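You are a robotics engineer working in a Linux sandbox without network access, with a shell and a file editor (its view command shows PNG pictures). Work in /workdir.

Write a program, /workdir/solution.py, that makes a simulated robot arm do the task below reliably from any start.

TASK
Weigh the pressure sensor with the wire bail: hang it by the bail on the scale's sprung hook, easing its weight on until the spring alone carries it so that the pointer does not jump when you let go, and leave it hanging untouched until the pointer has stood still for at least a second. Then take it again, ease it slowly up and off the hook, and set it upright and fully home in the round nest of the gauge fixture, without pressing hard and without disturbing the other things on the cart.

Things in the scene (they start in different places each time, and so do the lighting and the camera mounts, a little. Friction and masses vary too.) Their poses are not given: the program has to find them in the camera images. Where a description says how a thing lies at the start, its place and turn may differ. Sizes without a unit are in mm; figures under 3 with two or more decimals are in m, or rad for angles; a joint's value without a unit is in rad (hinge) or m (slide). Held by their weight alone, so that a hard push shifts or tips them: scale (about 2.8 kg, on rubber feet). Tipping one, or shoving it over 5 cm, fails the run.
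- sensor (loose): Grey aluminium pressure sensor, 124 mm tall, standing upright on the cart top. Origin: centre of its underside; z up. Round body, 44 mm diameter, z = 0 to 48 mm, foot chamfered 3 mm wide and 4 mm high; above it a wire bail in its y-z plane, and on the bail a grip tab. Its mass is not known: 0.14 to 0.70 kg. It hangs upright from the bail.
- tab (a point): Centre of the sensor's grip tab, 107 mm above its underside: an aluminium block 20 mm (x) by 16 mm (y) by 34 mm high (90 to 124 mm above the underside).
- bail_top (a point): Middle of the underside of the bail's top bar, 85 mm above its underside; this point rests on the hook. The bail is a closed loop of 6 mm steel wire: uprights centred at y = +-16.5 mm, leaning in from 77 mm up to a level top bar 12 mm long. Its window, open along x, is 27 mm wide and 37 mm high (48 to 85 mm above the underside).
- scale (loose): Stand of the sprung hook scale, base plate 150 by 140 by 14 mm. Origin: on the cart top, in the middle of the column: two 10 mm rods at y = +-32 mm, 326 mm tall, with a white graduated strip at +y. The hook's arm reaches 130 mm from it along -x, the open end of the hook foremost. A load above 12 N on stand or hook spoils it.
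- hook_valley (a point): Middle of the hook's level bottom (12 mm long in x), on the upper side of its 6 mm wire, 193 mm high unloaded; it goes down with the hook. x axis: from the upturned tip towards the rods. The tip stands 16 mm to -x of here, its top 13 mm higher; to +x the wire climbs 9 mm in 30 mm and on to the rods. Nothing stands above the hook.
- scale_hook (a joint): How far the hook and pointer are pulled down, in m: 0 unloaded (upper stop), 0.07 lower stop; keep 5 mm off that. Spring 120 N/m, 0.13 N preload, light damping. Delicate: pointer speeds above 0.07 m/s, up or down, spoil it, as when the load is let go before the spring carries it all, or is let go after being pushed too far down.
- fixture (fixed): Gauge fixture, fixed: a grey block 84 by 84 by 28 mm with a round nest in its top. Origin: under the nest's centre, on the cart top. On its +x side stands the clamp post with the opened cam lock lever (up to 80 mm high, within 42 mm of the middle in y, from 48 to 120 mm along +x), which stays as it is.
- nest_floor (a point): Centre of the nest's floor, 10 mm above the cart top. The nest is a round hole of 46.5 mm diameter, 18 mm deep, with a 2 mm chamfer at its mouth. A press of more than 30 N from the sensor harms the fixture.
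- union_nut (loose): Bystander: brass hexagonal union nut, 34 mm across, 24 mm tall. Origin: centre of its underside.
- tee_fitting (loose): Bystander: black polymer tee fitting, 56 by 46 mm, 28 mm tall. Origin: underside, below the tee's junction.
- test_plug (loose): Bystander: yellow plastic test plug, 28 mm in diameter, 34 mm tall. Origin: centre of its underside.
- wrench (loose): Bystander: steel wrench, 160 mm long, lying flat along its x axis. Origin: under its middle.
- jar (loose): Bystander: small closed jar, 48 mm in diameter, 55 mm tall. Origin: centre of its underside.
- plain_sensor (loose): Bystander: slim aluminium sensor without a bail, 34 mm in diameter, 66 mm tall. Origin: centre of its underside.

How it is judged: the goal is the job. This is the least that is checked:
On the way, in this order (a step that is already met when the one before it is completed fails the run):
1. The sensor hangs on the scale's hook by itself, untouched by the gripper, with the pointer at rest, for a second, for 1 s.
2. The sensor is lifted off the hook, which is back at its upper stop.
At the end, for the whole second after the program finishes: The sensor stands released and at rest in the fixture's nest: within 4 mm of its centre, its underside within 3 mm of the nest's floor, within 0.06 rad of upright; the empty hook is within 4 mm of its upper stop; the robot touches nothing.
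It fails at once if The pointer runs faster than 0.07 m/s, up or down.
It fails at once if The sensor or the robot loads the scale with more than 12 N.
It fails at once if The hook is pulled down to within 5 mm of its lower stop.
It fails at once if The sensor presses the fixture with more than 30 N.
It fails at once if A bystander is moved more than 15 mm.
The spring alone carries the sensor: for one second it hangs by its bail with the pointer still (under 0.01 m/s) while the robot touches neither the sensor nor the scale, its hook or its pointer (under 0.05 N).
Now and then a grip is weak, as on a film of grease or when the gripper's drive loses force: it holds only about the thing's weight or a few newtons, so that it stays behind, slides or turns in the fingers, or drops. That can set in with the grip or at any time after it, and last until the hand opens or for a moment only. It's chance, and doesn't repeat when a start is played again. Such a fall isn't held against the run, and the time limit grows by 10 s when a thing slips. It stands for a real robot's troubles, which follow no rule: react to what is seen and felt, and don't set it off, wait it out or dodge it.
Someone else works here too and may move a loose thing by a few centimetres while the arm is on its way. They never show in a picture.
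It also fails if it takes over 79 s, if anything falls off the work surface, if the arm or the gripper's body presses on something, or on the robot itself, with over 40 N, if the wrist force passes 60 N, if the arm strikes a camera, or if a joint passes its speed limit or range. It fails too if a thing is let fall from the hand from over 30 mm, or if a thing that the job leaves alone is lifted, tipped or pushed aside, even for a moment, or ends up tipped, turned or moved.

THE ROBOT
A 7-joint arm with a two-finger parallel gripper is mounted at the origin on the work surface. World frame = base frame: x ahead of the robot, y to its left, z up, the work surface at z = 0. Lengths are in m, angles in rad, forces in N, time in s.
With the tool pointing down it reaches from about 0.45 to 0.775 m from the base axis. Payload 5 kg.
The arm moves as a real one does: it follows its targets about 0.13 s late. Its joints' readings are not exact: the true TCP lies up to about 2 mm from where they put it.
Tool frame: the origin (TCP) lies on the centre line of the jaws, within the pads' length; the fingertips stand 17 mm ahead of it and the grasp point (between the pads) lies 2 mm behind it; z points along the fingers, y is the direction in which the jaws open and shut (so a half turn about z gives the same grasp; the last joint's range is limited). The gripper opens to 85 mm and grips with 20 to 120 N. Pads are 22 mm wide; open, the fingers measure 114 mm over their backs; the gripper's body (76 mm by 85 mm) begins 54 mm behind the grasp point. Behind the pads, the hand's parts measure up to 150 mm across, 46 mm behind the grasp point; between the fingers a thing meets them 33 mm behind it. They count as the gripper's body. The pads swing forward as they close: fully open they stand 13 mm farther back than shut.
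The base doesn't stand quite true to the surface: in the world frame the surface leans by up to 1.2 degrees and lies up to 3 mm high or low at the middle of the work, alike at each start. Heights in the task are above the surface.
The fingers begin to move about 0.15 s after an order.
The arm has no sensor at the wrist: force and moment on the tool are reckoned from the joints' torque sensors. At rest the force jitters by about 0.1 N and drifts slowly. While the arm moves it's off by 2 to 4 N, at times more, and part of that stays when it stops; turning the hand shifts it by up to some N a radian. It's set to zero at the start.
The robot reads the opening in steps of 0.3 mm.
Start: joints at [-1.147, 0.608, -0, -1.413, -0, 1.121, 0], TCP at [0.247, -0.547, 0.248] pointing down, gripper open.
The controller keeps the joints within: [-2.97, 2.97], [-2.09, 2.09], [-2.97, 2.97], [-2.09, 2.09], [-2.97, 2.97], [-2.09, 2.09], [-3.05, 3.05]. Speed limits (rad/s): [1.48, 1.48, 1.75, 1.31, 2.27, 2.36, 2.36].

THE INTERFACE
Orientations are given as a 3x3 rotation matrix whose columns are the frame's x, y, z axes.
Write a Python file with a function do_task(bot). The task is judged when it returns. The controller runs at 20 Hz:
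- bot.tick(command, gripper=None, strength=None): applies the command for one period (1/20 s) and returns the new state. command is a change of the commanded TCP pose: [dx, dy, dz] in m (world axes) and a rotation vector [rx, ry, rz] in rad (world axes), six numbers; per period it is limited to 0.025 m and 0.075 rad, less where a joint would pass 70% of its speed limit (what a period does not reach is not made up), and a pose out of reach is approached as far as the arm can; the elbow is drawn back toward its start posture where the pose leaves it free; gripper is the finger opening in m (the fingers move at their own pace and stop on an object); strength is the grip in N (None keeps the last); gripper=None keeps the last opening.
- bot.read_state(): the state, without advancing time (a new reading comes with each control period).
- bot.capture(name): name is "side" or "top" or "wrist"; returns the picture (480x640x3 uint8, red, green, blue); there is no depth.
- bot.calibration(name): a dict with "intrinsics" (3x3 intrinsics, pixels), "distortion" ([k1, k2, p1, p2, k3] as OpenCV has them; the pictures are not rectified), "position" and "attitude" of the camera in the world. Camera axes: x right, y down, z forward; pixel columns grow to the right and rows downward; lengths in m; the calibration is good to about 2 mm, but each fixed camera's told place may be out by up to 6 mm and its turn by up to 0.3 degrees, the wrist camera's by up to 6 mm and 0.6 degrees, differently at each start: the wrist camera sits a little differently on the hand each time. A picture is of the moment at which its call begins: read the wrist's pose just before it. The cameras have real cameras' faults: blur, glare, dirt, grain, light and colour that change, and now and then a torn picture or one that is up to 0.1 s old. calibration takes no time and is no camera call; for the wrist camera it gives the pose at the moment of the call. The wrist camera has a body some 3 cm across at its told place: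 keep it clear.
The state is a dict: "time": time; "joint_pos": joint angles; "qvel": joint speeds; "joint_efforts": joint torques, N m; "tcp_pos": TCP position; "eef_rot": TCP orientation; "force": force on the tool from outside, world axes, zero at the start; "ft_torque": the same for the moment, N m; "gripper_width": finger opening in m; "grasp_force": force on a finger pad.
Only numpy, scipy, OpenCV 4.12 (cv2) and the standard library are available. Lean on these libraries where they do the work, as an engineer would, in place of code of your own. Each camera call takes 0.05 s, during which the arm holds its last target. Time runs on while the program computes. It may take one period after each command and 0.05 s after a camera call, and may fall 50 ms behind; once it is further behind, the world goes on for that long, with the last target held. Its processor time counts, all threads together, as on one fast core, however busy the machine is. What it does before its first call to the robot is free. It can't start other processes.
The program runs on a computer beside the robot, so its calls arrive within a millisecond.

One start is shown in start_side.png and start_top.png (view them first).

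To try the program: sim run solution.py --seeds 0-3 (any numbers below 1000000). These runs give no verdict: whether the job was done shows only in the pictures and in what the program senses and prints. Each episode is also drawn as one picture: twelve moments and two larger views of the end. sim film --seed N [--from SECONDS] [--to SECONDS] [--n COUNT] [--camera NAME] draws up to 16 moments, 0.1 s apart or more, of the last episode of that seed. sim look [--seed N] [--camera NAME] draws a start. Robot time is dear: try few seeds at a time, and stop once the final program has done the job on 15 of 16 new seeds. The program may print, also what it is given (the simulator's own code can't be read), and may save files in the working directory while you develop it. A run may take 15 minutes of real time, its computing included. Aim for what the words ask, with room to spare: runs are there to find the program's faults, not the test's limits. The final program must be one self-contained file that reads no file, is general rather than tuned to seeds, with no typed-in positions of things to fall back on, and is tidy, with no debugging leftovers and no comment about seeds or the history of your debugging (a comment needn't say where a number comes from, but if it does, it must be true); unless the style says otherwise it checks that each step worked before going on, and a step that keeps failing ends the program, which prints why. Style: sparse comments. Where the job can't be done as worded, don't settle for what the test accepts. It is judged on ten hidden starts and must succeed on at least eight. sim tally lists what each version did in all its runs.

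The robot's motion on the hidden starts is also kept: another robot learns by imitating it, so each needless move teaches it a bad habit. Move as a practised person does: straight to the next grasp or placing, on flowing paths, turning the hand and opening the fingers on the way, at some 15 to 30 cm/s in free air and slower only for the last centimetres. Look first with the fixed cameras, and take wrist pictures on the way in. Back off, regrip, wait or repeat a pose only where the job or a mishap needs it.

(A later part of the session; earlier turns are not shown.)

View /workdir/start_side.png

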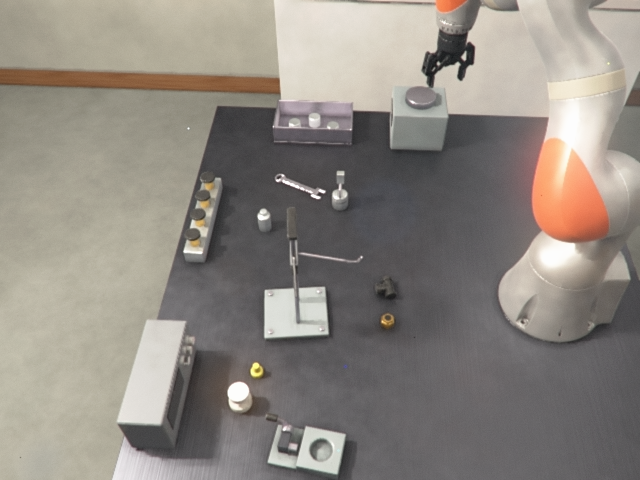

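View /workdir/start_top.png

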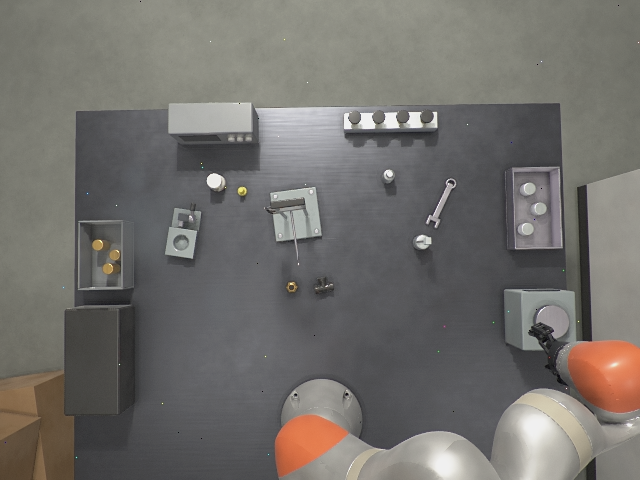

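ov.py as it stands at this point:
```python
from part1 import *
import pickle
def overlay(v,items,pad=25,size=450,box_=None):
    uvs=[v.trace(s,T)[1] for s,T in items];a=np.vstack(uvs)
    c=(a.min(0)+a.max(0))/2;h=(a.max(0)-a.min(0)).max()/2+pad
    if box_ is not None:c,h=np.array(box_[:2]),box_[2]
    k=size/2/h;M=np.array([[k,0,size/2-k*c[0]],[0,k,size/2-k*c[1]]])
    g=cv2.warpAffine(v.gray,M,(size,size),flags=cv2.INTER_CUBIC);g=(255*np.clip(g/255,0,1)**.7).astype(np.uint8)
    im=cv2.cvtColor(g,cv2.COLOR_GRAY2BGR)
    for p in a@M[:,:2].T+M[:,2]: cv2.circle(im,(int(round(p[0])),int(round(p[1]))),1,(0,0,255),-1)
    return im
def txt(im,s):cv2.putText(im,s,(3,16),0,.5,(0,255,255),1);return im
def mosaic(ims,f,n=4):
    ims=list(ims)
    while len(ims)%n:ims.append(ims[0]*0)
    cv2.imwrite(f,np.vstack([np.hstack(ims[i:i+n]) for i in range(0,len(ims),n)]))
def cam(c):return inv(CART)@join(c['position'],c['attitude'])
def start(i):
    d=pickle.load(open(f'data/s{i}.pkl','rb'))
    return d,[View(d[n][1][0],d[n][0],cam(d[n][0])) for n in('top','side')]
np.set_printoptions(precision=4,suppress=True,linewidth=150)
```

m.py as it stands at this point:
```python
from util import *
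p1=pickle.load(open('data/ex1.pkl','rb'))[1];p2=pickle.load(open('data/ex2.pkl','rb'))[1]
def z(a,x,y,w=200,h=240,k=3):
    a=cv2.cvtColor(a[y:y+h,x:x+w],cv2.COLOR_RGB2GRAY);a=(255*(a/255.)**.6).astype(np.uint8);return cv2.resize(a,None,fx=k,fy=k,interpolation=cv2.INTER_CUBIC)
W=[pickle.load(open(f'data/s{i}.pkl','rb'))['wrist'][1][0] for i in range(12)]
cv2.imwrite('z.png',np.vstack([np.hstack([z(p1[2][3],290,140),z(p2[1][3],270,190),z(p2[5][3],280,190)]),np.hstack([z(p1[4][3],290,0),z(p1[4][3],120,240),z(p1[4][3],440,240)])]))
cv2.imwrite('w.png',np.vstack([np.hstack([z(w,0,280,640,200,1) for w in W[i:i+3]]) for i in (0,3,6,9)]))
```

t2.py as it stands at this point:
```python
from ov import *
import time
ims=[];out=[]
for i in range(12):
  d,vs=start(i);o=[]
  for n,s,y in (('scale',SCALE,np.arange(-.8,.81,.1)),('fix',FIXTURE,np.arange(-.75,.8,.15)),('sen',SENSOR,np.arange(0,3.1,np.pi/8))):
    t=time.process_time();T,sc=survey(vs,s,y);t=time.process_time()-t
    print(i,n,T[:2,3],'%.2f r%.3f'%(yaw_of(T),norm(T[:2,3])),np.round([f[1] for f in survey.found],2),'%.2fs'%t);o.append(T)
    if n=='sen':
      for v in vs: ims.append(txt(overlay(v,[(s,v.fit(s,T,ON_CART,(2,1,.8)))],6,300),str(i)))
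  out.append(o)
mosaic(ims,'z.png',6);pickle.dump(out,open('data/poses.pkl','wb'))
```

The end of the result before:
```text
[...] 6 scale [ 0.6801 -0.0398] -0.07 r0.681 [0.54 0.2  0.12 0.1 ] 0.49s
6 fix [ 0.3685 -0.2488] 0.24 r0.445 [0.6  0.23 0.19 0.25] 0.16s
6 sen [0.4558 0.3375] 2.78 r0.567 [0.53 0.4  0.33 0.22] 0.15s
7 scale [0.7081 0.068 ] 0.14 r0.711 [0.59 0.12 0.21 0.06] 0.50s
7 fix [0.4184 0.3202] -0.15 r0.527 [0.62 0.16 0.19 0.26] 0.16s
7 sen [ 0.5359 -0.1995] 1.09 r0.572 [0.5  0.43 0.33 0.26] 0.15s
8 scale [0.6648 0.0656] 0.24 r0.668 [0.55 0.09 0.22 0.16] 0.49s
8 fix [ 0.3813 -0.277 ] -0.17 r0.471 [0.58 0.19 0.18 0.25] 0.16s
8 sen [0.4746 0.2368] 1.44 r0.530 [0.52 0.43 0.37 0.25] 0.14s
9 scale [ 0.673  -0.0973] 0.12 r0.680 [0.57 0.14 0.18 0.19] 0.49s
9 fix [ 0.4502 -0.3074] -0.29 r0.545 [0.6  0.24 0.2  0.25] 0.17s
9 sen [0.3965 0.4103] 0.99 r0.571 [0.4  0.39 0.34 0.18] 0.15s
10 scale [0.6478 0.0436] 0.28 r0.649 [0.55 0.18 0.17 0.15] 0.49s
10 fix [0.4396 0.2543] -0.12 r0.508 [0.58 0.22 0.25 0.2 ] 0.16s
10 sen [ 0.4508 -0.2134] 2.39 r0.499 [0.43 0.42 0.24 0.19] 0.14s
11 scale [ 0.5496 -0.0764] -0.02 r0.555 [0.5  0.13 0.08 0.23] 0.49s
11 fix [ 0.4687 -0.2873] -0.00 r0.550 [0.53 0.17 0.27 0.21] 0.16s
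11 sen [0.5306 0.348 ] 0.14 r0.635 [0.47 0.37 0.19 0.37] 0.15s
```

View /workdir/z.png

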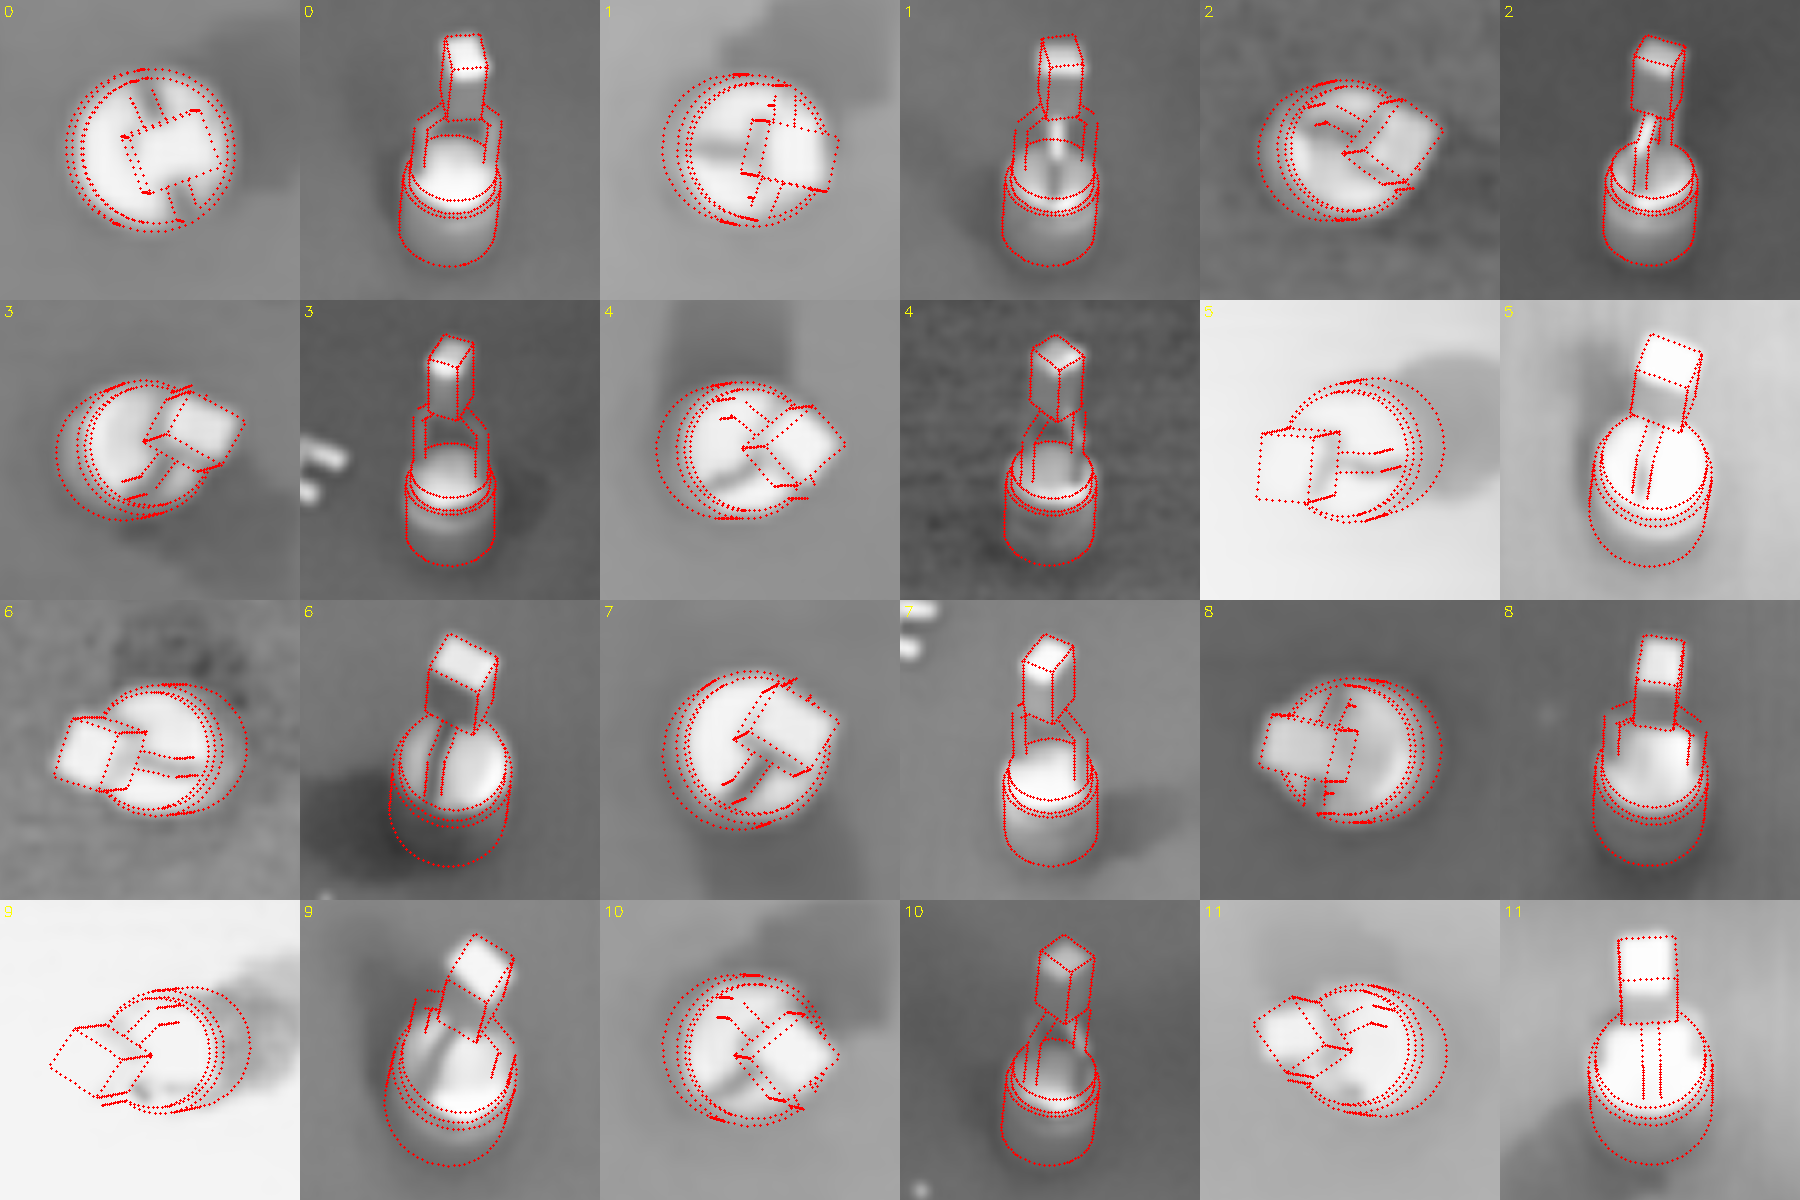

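```bash
cd /workdir; cat > t3.py <<'E'
from ov import *
def parts(v,T):
    p,uv,n=v.trace(SENSOR,T)
    field = sample(v.field, uv[:, None] + np.array([-.7, 0, .7])[:, None] * n[:, None])
    doubled = np.c_[n[:, 0] ** 2 - n[:, 1] ** 2, 2 * n[:, 0] * n[:, 1]]
    s=(field * doubled[:, None]).sum(2).max(1);z=p[:,2]*1e3
    return [s[m].mean() if m.any() else 0 for m in (z<47.5,(z>47.5)&(z<89),(z>89)&(z<123),z>123)]
np.set_printoptions(precision=2)
for i in range(12):
  d,vs=start(i);survey(vs,SENSOR,np.arange(0,3.1,np.pi/8))
  for k,(T0,_) in enumerate(survey.found[:3]):
    for dy in (0,1.57):
      T=T0@standing(0,0,dy);F=[v.fit(SENSOR,T,ON_CART,(2,1.2,.8)) for v in vs];P=np.array([parts(v,f) for v,f in zip(vs,F)])
      if k==0 or dy==0:print(i,k,T[:2,3],np.array([yaw_of(f)%np.pi for f in F]),P.ravel(),P.mean().round(2),(1e3*(F[0]-F[1])[:2,3]).round())
E
OMP_NUM_THREADS=1 python3 t3.py
```

```text
0 0 [ 0.45 -0.11] [2.08 1.76] [ 0.68  0.35 -0.01  0.36  0.61  0.42  0.34  0.53] 0.41 [ 7. -3.]
0 0 [ 0.45 -0.11] [0.93 0.32] [ 0.67  0.29  0.13  0.18  0.56 -0.15  0.37  0.35] 0.3 [ 7. -1.]
0 1 [0.68 0.3 ] [1.63 2.15] [ 0.62  0.24 -0.08 -0.04  0.56  0.38 -0.26 -0.04] 0.17 [7. 3.]
0 2 [0.43 0.05] [0.74 0.42] [0.43 0.06 0.18 0.42 0.04 0.09 0.24 0.17] 0.2 [-3.  0.]
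1 0 [ 0.41 -0.22] [1.32 1.76] [ 0.68  0.27  0.23  0.29  0.5  -0.02  0.26  0.35] 0.32 [-5. 13.]
1 0 [ 0.41 -0.22] [3.1  3.12] [0.69 0.45 0.16 0.44 0.53 0.52 0.35 0.45] 0.45 [-5. 13.]
1 1 [0.66 0.37] [2.54 2.39] [ 0.62 -0.02 -0.09  0.09  0.47  0.05  0.02  0.12] 0.16 [ 4. -6.]
1 2 [0.45 0.31] [1.29 1.11] [ 0.47  0.33  0.01  0.11  0.43  0.37 -0.21 -0.03] 0.19 [-8. -8.]
2 0 [ 0.5  -0.27] [2.5  2.83] [0.68 0.32 0.29 0.4  0.57 0.47 0.43 0.43] 0.45 [-2. -6.]
2 0 [ 0.5  -0.27] [1.11 1.2 ] [0.67 0.14 0.25 0.4  0.54 0.14 0.29 0.44] 0.36 [-2. -6.]
2 1 [0.71 0.29] [0.56 0.22] [ 0.7   0.38 -0.07 -0.09  0.54 -0.01 -0.16  0.03] 0.16 [-1. -4.]
2 2 [ 0.73 -0.25] [0.52 0.53] [0.48 0.18 0.03 0.12 0.33 0.09 0.12 0.13] 0.19 [2. 1.]
3 0 [ 0.57 -0.32] [1.07 1.25] [0.63 0.44 0.29 0.45 0.51 0.34 0.41 0.45] 0.44 [0. 2.]
3 0 [ 0.57 -0.32] [2.31 2.36] [0.62 0.16 0.11 0.32 0.46 0.13 0.3  0.15] 0.28 [1. 4.]
3 1 [0.68 0.32] [2.47 2.18] [ 0.61 -0.06 -0.03  0.13  0.53  0.43 -0.19  0.08] 0.19 [-1. -1.]
3 2 [0.52 0.15] [0.19 2.74] [ 0.52  0.07 -0.06 -0.02  0.42  0.17 -0.23  0.11] 0.12 [ -0. -15.]
4 0 [ 0.47 -0.33] [2.3  2.31] [0.67 0.22 0.19 0.4  0.58 0.14 0.25 0.45] 0.36 [-1.  2.]
4 0 [ 0.47 -0.33] [1.09 0.97] [0.68 0.41 0.28 0.43 0.58 0.24 0.27 0.46] 0.42 [-2.  3.]
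4 1 [0.77 0.42] [2.28 2.09] [ 0.64 -0.01 -0.12  0.14  0.59  0.44 -0.22  0.22] 0.21 [2. 3.]
4 2 [0.59 0.34] [2.3  2.78] [ 0.51  0.45 -0.16  0.01  0.41  0.02 -0.08  0.15] 0.16 [  2. -10.]
5 0 [0.38 0.32] [3.08 2.78] [0.42 0.62 0.26 0.31 0.6  0.4  0.19 0.62] 0.43 [-1. -1.]
5 0 [0.38 0.32] [1.55 1.26] [0.42 0.25 0.27 0.24 0.58 0.29 0.1  0.51] 0.33 [ 1. -1.]
5 1 [ 0.73 -0.2 ] [0.53 0.84] [ 0.45  0.53 -0.12  0.08  0.49  0.15  0.03  0.09] 0.21 [4. 3.]
5 2 [0.69 0.35] [2.52 2.25] [ 0.65 -0.03 -0.05  0.09  0.41  0.25 -0.12  0.11] 0.16 [ 4. -5.]
6 0 [0.46 0.34] [2.84 2.71] [0.67 0.54 0.27 0.47 0.52 0.6  0.23 0.66] 0.49 [-4. -6.]
6 0 [0.46 0.34] [1.45 1.21] [0.63 0.39 0.21 0.44 0.54 0.19 0.15 0.41] 0.37 [-4. -4.]
6 1 [0.69 0.36] [1.83 2.06] [ 0.6   0.21 -0.02  0.01  0.61  0.42 -0.17  0.15] 0.23 [-6. -3.]
6 2 [ 0.76 -0.19] [2.34 2.28] [ 0.41  0.33 -0.01  0.13  0.45  0.17  0.06  0.04] 0.2 [6. 3.]
7 0 [ 0.54 -0.2 ] [1.04 1.08] [0.69 0.21 0.2  0.47 0.57 0.24 0.35 0.49] 0.4 [ 1. -3.]
7 0 [ 0.54 -0.2 ] [2.33 2.47] [ 0.69  0.34  0.13  0.27  0.55 -0.1   0.31  0.35] 0.32 [ 1. -2.]
7 1 [0.71 0.32] [1.91 2.  ] [ 0.68  0.04 -0.11  0.04  0.58  0.44 -0.11  0.18] 0.22 [ 1. -3.]
7 2 [ 0.72 -0.25] [2.41 2.65] [ 0.45  0.24 -0.06  0.13  0.38  0.07 -0.01  0.24] 0.18 [-2. -1.]
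8 0 [0.47 0.24] [1.37 1.44] [0.71 0.16 0.23 0.39 0.6  0.45 0.26 0.64] 0.43 [3. 5.]
8 0 [0.47 0.24] [3.02 3.07] [ 0.7  -0.14  0.32  0.3   0.59  0.05  0.41  0.51] 0.34 [2. 5.]
8 1 [0.69 0.29] [0.59 0.26] [ 0.58  0.3   0.04  0.15  0.71 -0.03 -0.01  0.06] 0.23 [-6. -2.]
8 2 [ 0.68 -0.21] [1.38 1.35] [ 0.42  0.53 -0.18 -0.    0.47  0.19  0.05  0.1 ] 0.2 [2. 2.]
9 0 [0.4  0.41] [0.99 1.1 ] [0.47 0.23 0.15 0.2  0.55 0.29 0.08 0.45] 0.3 [ 8. -4.]
9 0 [0.4  0.41] [2.45 2.48] [0.46 0.45 0.21 0.21 0.55 0.43 0.12 0.63] 0.38 [ 7. -6.]
9 1 [0.63 0.31] [0.68 0.35] [ 0.56  0.28  0.01  0.14  0.59 -0.03  0.05  0.1 ] 0.21 [ -0. -13.]
9 2 [ 0.72 -0.22] [1.25 1.2 ] [0.43 0.33 0.05 0.14 0.41 0.22 0.09 0.19] 0.23 [12. -7.]
10 0 [ 0.45 -0.21] [2.27 2.41] [0.66 0.06 0.14 0.38 0.46 0.09 0.26 0.38] 0.3 [ 1. -7.]
10 0 [ 0.45 -0.21] [0.66 0.79] [0.67 0.2  0.17 0.38 0.48 0.34 0.22 0.52] 0.37 [ 1. -8.]
10 1 [0.68 0.3 ] [2.29 2.16] [ 0.68 -0.05 -0.06  0.07  0.66  0.34 -0.18  0.06] 0.19 [ 2. -5.]
10 2 [0.45 0.06] [1.18 0.95] [0.42 0.3  0.41 0.41 0.07 0.02 0.03 0.1 ] 0.22 [-7. -3.]
11 0 [0.53 0.35] [0.61 0.09] [ 0.65  0.16  0.16  0.27  0.55 -0.1   0.39  0.47] 0.32 [-12.   3.]
11 0 [0.53 0.35] [1.5  1.72] [0.64 0.32 0.14 0.54 0.56 0.4  0.27 0.6 ] 0.43 [-12.   2.]
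11 1 [0.67 0.29] [2.16 2.06] [ 0.64 -0.02  0.05  0.21  0.51  0.33 -0.24  0.06] 0.19 [-17.  -6.]
11 2 [ 0.55 -0.23] [0.   2.98] [ 0.08 -0.14  0.05  0.36  0.27 -0.08  0.37  0.38] 0.16 [-4. -7.]
```

```bash
cd /workdir; cat > t4.py <<'E'
from ov import *
ims=[]
for i in range(12):
  d=pickle.load(open(f'data/s{i}.pkl','rb'));c,I=d['wrist'];s=d['s']
  M=inv(join(s['tcp_pos'],s['eef_rot']))@join(c['position'],c['attitude'])
  v=View(np.mean(I[:2],0),c,M);v.hide(links(85)[2:4] and [l*MM for l in links(85)[2:4]],np.eye(4))
  p,uv,n=v.trace(OPEN_PADS,np.eye(4));p,n=p[::3],n[::3]
  g=np.arange(-7,7.1,1)*MM;G=np.stack(np.meshgrid(g,g,g[::2]),-1).reshape(-1,3)
  f=sample(cv2.GaussianBlur(v.field,(0,0),1.2),v.project((p[None]+G[:,None]).reshape(-1,3)).reshape(len(G),-1,2))
  sc=(f*np.c_[n[:,0]**2-n[:,1]**2,2*n[:,0]*n[:,1]]).sum((1,2));T0=frame(G[sc.argmax()])
  T=v.fit(OPEN_PADS,T0,[.004]*3+[.004]*3,(3,2,1.3,1),(0,0,0));print(i,T0[:3,3]*1e3,(T[:3,3]*1e3).round(1),Rotation.from_matrix(T[:3,:3]).as_rotvec(),round(v.support(OPEN_PADS,T),2))
  ims.append(overlay(v,[(OPEN_PADS,T)],10,900,(420,400,230))[260:620])
mosaic(ims[:10],'z.png',2)
log=pickle.load(open('data/ex2.pkl','rb'))[0]
print([(round(l['g']*1e3,2),round(l['grasp_force'],2),round(l['gripper_width']*1e3,1)) for l in log if 25.9<l['time']<27.6])
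print([(round(l['g']*1e3,2),round(l['grasp_force'],2),round(l['gripper_width']*1e3,1)) for l in log if 7.8<l['time']<8.3])
# geometry scans
P=pickle.load(open('data/poses.pkl','rb'));V=[start(i)[1] for i in range(12)]
F=[[v.fit(Shape([box((-70,80),(-70,70),(0,14))]),P[i][0],ON_CART) for v in V[i]] for i in range(12)]
def sc(s,cams=(0,1)):return np.mean([V[i][k].support(s,F[i][k]) for i in range(12) for k in cams]).round(3)
print('hook z',[(z,sc(Shape([],wire([(-94,0,199),(-10,0,z)],3)),(1,))) for z in range(212,232,2)])
print('tip x',[(x,sc(Shape([box((0,1),(0,1),(0,1))],wire([(-146+x,0,203),(-136+x,0,190),(-124+x,0,190),(-94+x,0,199)],3),step=1),(1,))) for x in range(-5,6)])
print('rod x',[(x,sc(Shape([],wire([(x,32,20),(x,32,150)],5)+wire([(x,-32,20),(x,-32,150)],5)),(1,))) for x in range(-5,6)])
print('cap z',[(z,sc(Shape([box((-9,9),(-42,42),(z-12,z))]))) for z in range(320,342,2)])
E
OMP_NUM_THREADS=1 python3 t4.py | sed 's/np.float64//g'
```

View /workdir/z.png

```text
0 [-1.  2. -3.] [-0.4  2.1 -2.1] [-0.0039 -0.0006  0.0015] 0.49
1 [-1. -3. -1.] [-0.3 -3.5 -1.8] [-0.0016 -0.0002  0.0025] 0.41
2 [-5.  2. -1.] [-4.5  1.4 -1.2] [-0.0016  0.0001  0.0026] 0.48
3 [ 0.  1. -3.] [ 0.7  0.8 -3.9] [0.0002 0.0003 0.0017] 0.51
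4 [2. 1. 3.] [1.8 0.9 4.3] [-0.0001 -0.0002 -0.0028] 0.51
5 [4. 2. 1.] [ 4.5  2.3 -0.7] [ 0.0006 -0.0003  0.0002] 0.43
6 [ 1.  3. -5.] [ 0.5  2.5 -4.8] [-0.001  -0.0004 -0.0028] 0.5
7 [ 2. -1. -3.] [ 2.1 -1.  -2. ] [ 0.0009 -0.0002  0.0002] 0.46
8 [-1. -1. -3.] [-0.9 -1.5 -2.4] [ 0.0001 -0.0001  0.0012] 0.54
9 [ 1.  3. -3.] [ 1.4  3.1 -2.3] [ 0.0018 -0.0001 -0.0007] 0.44
10 [-3. -3.  1.] [-1.4 -3.3  2. ] [-0.0017 -0.0007  0.0018] 0.48
11 [-2.  1. -1.] [-2.4  1.2 -1.6] [ 0.0002 -0.      0.0015] 0.48
[((14.8), 58.42, 15.0), ((14.85), 58.42, 15.0), ((14.9), 58.42, 15.0), ((14.95), 58.42, 15.0), ((15.0), 57.0, 15.0), ((15.05), 54.56, 15.0), ((15.1), 52.1, 15.3), ((15.15), 49.64, 15.3), ((15.2), 47.17, 15.3), ((15.25), 44.7, 15.3), ((15.3), 42.23, 15.3), ((15.35), 39.75, 15.3), ((15.4), 37.27, 15.3), ((15.45), 34.8, 15.3), ((15.5), 32.32, 15.3), ((15.55), 29.83, 15.7), ((15.6), 27.35, 15.7), ((15.65), 24.86, 15.7), ((15.7), 22.37, 15.7), ((15.75), 19.88, 15.7), ((15.8), 17.39, 15.7), ((15.85), 14.89, 15.7), ((15.9), 12.4, 15.7), ((15.95), 9.91, 16.0), ((16.0), 7.42, 16.0), ((16.05), 4.96, 16.0), ((16.1), 2.38, 16.0), ((16.15), 0.08, 16.0), ((16.2), 0.08, 16.0), ((16.25), 0.08, 16.0), ((16.3), 0.08, 16.0), ((16.35), 0.08, 16.4), ((16.4), 0.08, 16.4)]
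[((15.8), 22.8, 15.7), ((16.0), 22.8, 15.7), ((16.2), 20.8, 15.7), ((16.4), 12.28, 16.0), ((16.6), 3.05, 16.0), ((16.8), 0.08, 16.4), ((17.0), 0.07, 16.4), ((17.2), 0.06, 16.7), ((17.4), 0.06, 16.7)]
hook z [(212, (0.588)), (214, (0.621)), (216, (0.658)), (218, (0.688)), (220, (0.713)), (222, (0.728)), (224, (0.736)), (226, (0.738)), (228, (0.732)), (230, (0.731))]
tip x [(-5, (0.524)), (-4, (0.534)), (-3, (0.543)), (-2, (0.549)), (-1, (0.552)), (0, (0.558)), (1, (0.563)), (2, (0.568)), (3, (0.569)), (4, (0.57)), (5, (0.572))]
rod x [(-5, (0.469)), (-4, (0.495)), (-3, (0.522)), (-2, (0.539)), (-1, (0.546)), (0, (0.556)), (1, (0.559)), (2, (0.563)), (3, (0.558)), (4, (0.535)), (5, (0.501))]
cap z [(320, (0.407)), (322, (0.42)), (324, (0.431)), (326, (0.435)), (328, (0.436)), (330, (0.435)), (332, (0.433)), (334, (0.424)), (336, (0.412)), (338, (0.401)), (340, (0.392))]
```

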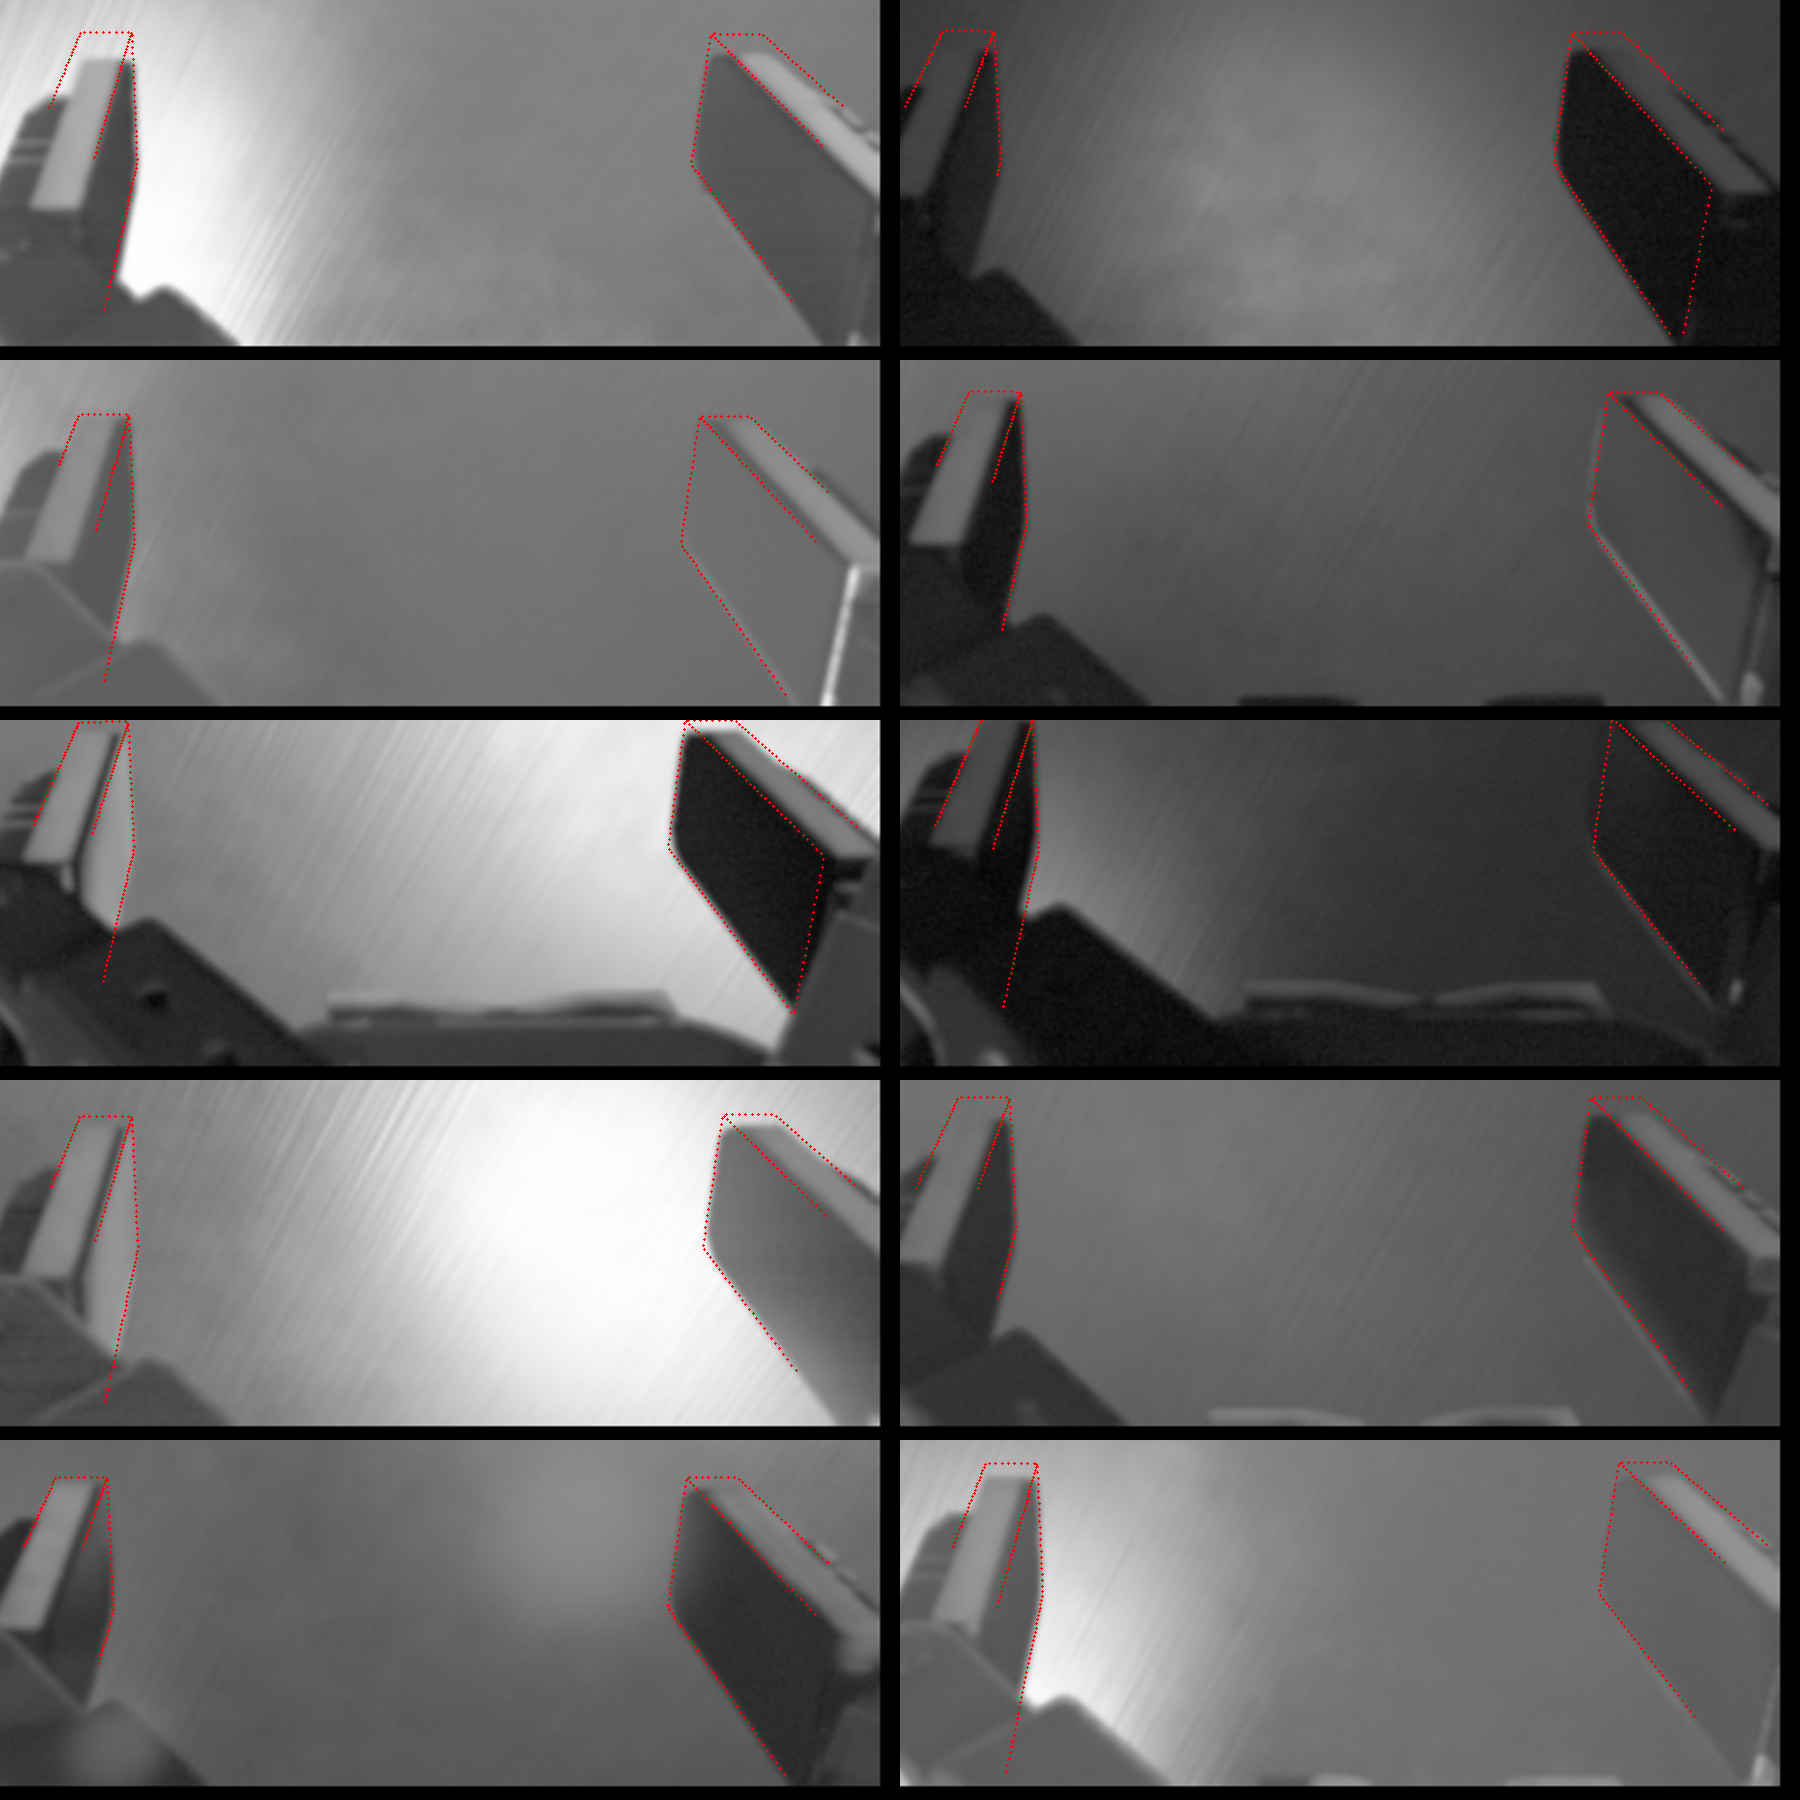

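```bash
cd /workdir; cat > t5.py <<'E'
from ov import *
from scipy.optimize import least_squares
class Lines:
    def __init__(s,segs,n):
        s.p=np.vstack([np.linspace(a,b,k) for (a,b),k in zip(segs,n)])*MM
        s.t=np.vstack([np.tile(np.subtract(b,a)/norm(np.subtract(b,a)),(k,1)) for (a,b),k in zip(segs,n)])
    def edges(s,eye):return s.p,s.t
def model(x):
    xh,zt,yi,yo,L,yr,xr,zr=x;S=[]
    for s in(-1,1):
        S+=[((xh,s*(yi+.7),zt),(xh,s*(yo-.7),zt)),((xh,s*yo,zt-1),(xh,s*yo,zt-L+2)),((xh,s*yi,zt-2),(xh,s*yi,zt-L+2)),((xh,s*(yi+.7),zt-L),(xh,s*(yo-.7),zt-L)),((xr-3,s*yr,zr),(3-xr,s*yr,zr)),((-xr,s*yr,zr-3),(-xr,s*yr,zr-20))]
    return Lines(S,[10,14,20,10,16,18]*2)
V=[]
for i in range(12):
  d=pickle.load(open(f'data/s{i}.pkl','rb'));c,I=d['wrist'];s=d['s']
  V.append(View(np.mean(I[:2],0),c,inv(join(s['tcp_pos'],s['eef_rot']))@join(c['position'],c['attitude'])))
def locate(v,m):
  p,uv,n=v.trace(m,np.eye(4))
  g=np.arange(-7,7.1,.5)*MM;G=np.stack(np.meshgrid(g,g,g[::3]),-1).reshape(-1,3)
  f=sample(cv2.GaussianBlur(v.field,(0,0),1.2),v.project((p[None]+G[:,None]).reshape(-1,3)).reshape(len(G),-1,2))
  return G[(f*np.c_[n[:,0]**2-n[:,1]**2,2*n[:,0]*n[:,1]]).sum((1,2)).argmax()]
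x=np.array([10.3,2.5,44,50,37.5,42.5,10.3,2.5])
for it in range(8):
  m=model(x)
  if it in(0,3):Z=np.array([np.r_[locate(v,m),0,0,0] for v in V])
  obs=[];sp=3 if it<3 else 1.5
  for v,z in zip(V,Z):
    T=frame(z[:3],z[3:]);uv=v.project(apply(T,m.p));al=v.project(apply(T,m.p+m.t*MM))-uv;n=al[:,::-1]*(1,-1)/norm(al,axis=1)[:,None]
    o=np.linspace(-2.5,2.5,41)*sp;g=sample(v.gradient,uv[:,None]+o[:,None]*n[:,None]);a=abs((g*n[:,None]).sum(2))
    pk=np.zeros_like(a);pk[:,1:-1]=(a[:,1:-1]>=a[:,:-2])&(a[:,1:-1]>=a[:,2:]);me=a*pk*np.exp(-.5*(o/1.5/sp)**2)
    b=me.max(1)*(sample(v.free,uv)[:,0]>.99);obs.append((uv+o[me.argmax(1)][:,None]*n,n,np.sqrt(b/(b+3))))
  def res(y):
    m=model(y[:8]);Z=y[8:].reshape(12,6)*MM
    return np.concatenate([((v.project(apply(frame(z[:3],z[3:]),m.p))-q)*n).sum(1)*w for v,z,(q,n,w) in zip(V,Z,obs)]+[(Z*[200,200,200,400,400,400]).ravel(),Z[:,:3].mean(0)*2000,[(y[4]-37.5)*3]])
  o=least_squares(res,np.r_[x,Z.ravel()/MM],loss='cauchy',max_nfev=15);x=o.x[:8];Z=o.x[8:].reshape(12,6)*MM;print(x.round(2),o.cost)
print((Z*1e3).round(1));m=model(x)
mosaic([overlay(v,[(m,frame(z[:3],z[3:]))],10,900,(420,400,230))[260:620] for v,z in zip(V,Z)][:10],'z.png',2)
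E
OMP_NUM_THREADS=1 python3 t5.py
```

View /workdir/z.png

```text
[ 6.56  7.89 46.65 52.6  36.68 45.03 16.15 10.86] 307.80341643968177
[11.91 -2.71 42.97 48.43 33.69 41.46  9.02  0.01] 312.7571491197328
[11.84 -2.57 43.02 48.48 33.72 41.5   9.11  0.17] 270.87057924221574
[11.62 -2.11 43.16 48.63 33.83 41.61  9.35  0.54] 208.91978334705138
[11.53 -1.96 43.21 48.69 33.88 41.66  9.46  0.71] 203.84530895778454
[11.85 -2.54 43.01 48.46 33.7  41.46  9.04  0.11] 204.9398588121845
[11.83 -2.5  43.02 48.48 33.73 41.47  9.06  0.13] 203.30459500552692
[11.81 -2.46 43.04 48.49 33.73 41.49  9.09  0.18] 203.1505814075431
[[-1.7  1.9 -1.6 15.5  0.4 -0.5]
 [-1.1 -3.8 -0.8  1.9 -1.4 -0.9]
 [-3.2  1.   0.8 -9.8  0.5  0.8]
 [ 1.7  0.4 -2.8  3.9  0.9 -0. ]
 [ 2.1  0.3  4.8  0.6 -1.1 -4.6]
 [ 5.2  1.5  2.6  1.7  1.   3.5]
 [ 1.   2.  -4.   0.5 -0.6 -0.6]
 [ 1.2 -1.5 -1.4  0.3  0.4 -7. ]
 [-0.5 -2.  -1.  -6.   0.   4.1]
 [ 1.3  2.4 -1.3 -0.   6.1 -0.9]
 [-2.2 -3.5  2.9  5.   0.3 -1. ]
 [-3.7  1.7  1.8 -6.4 -4.   0.7]]
```

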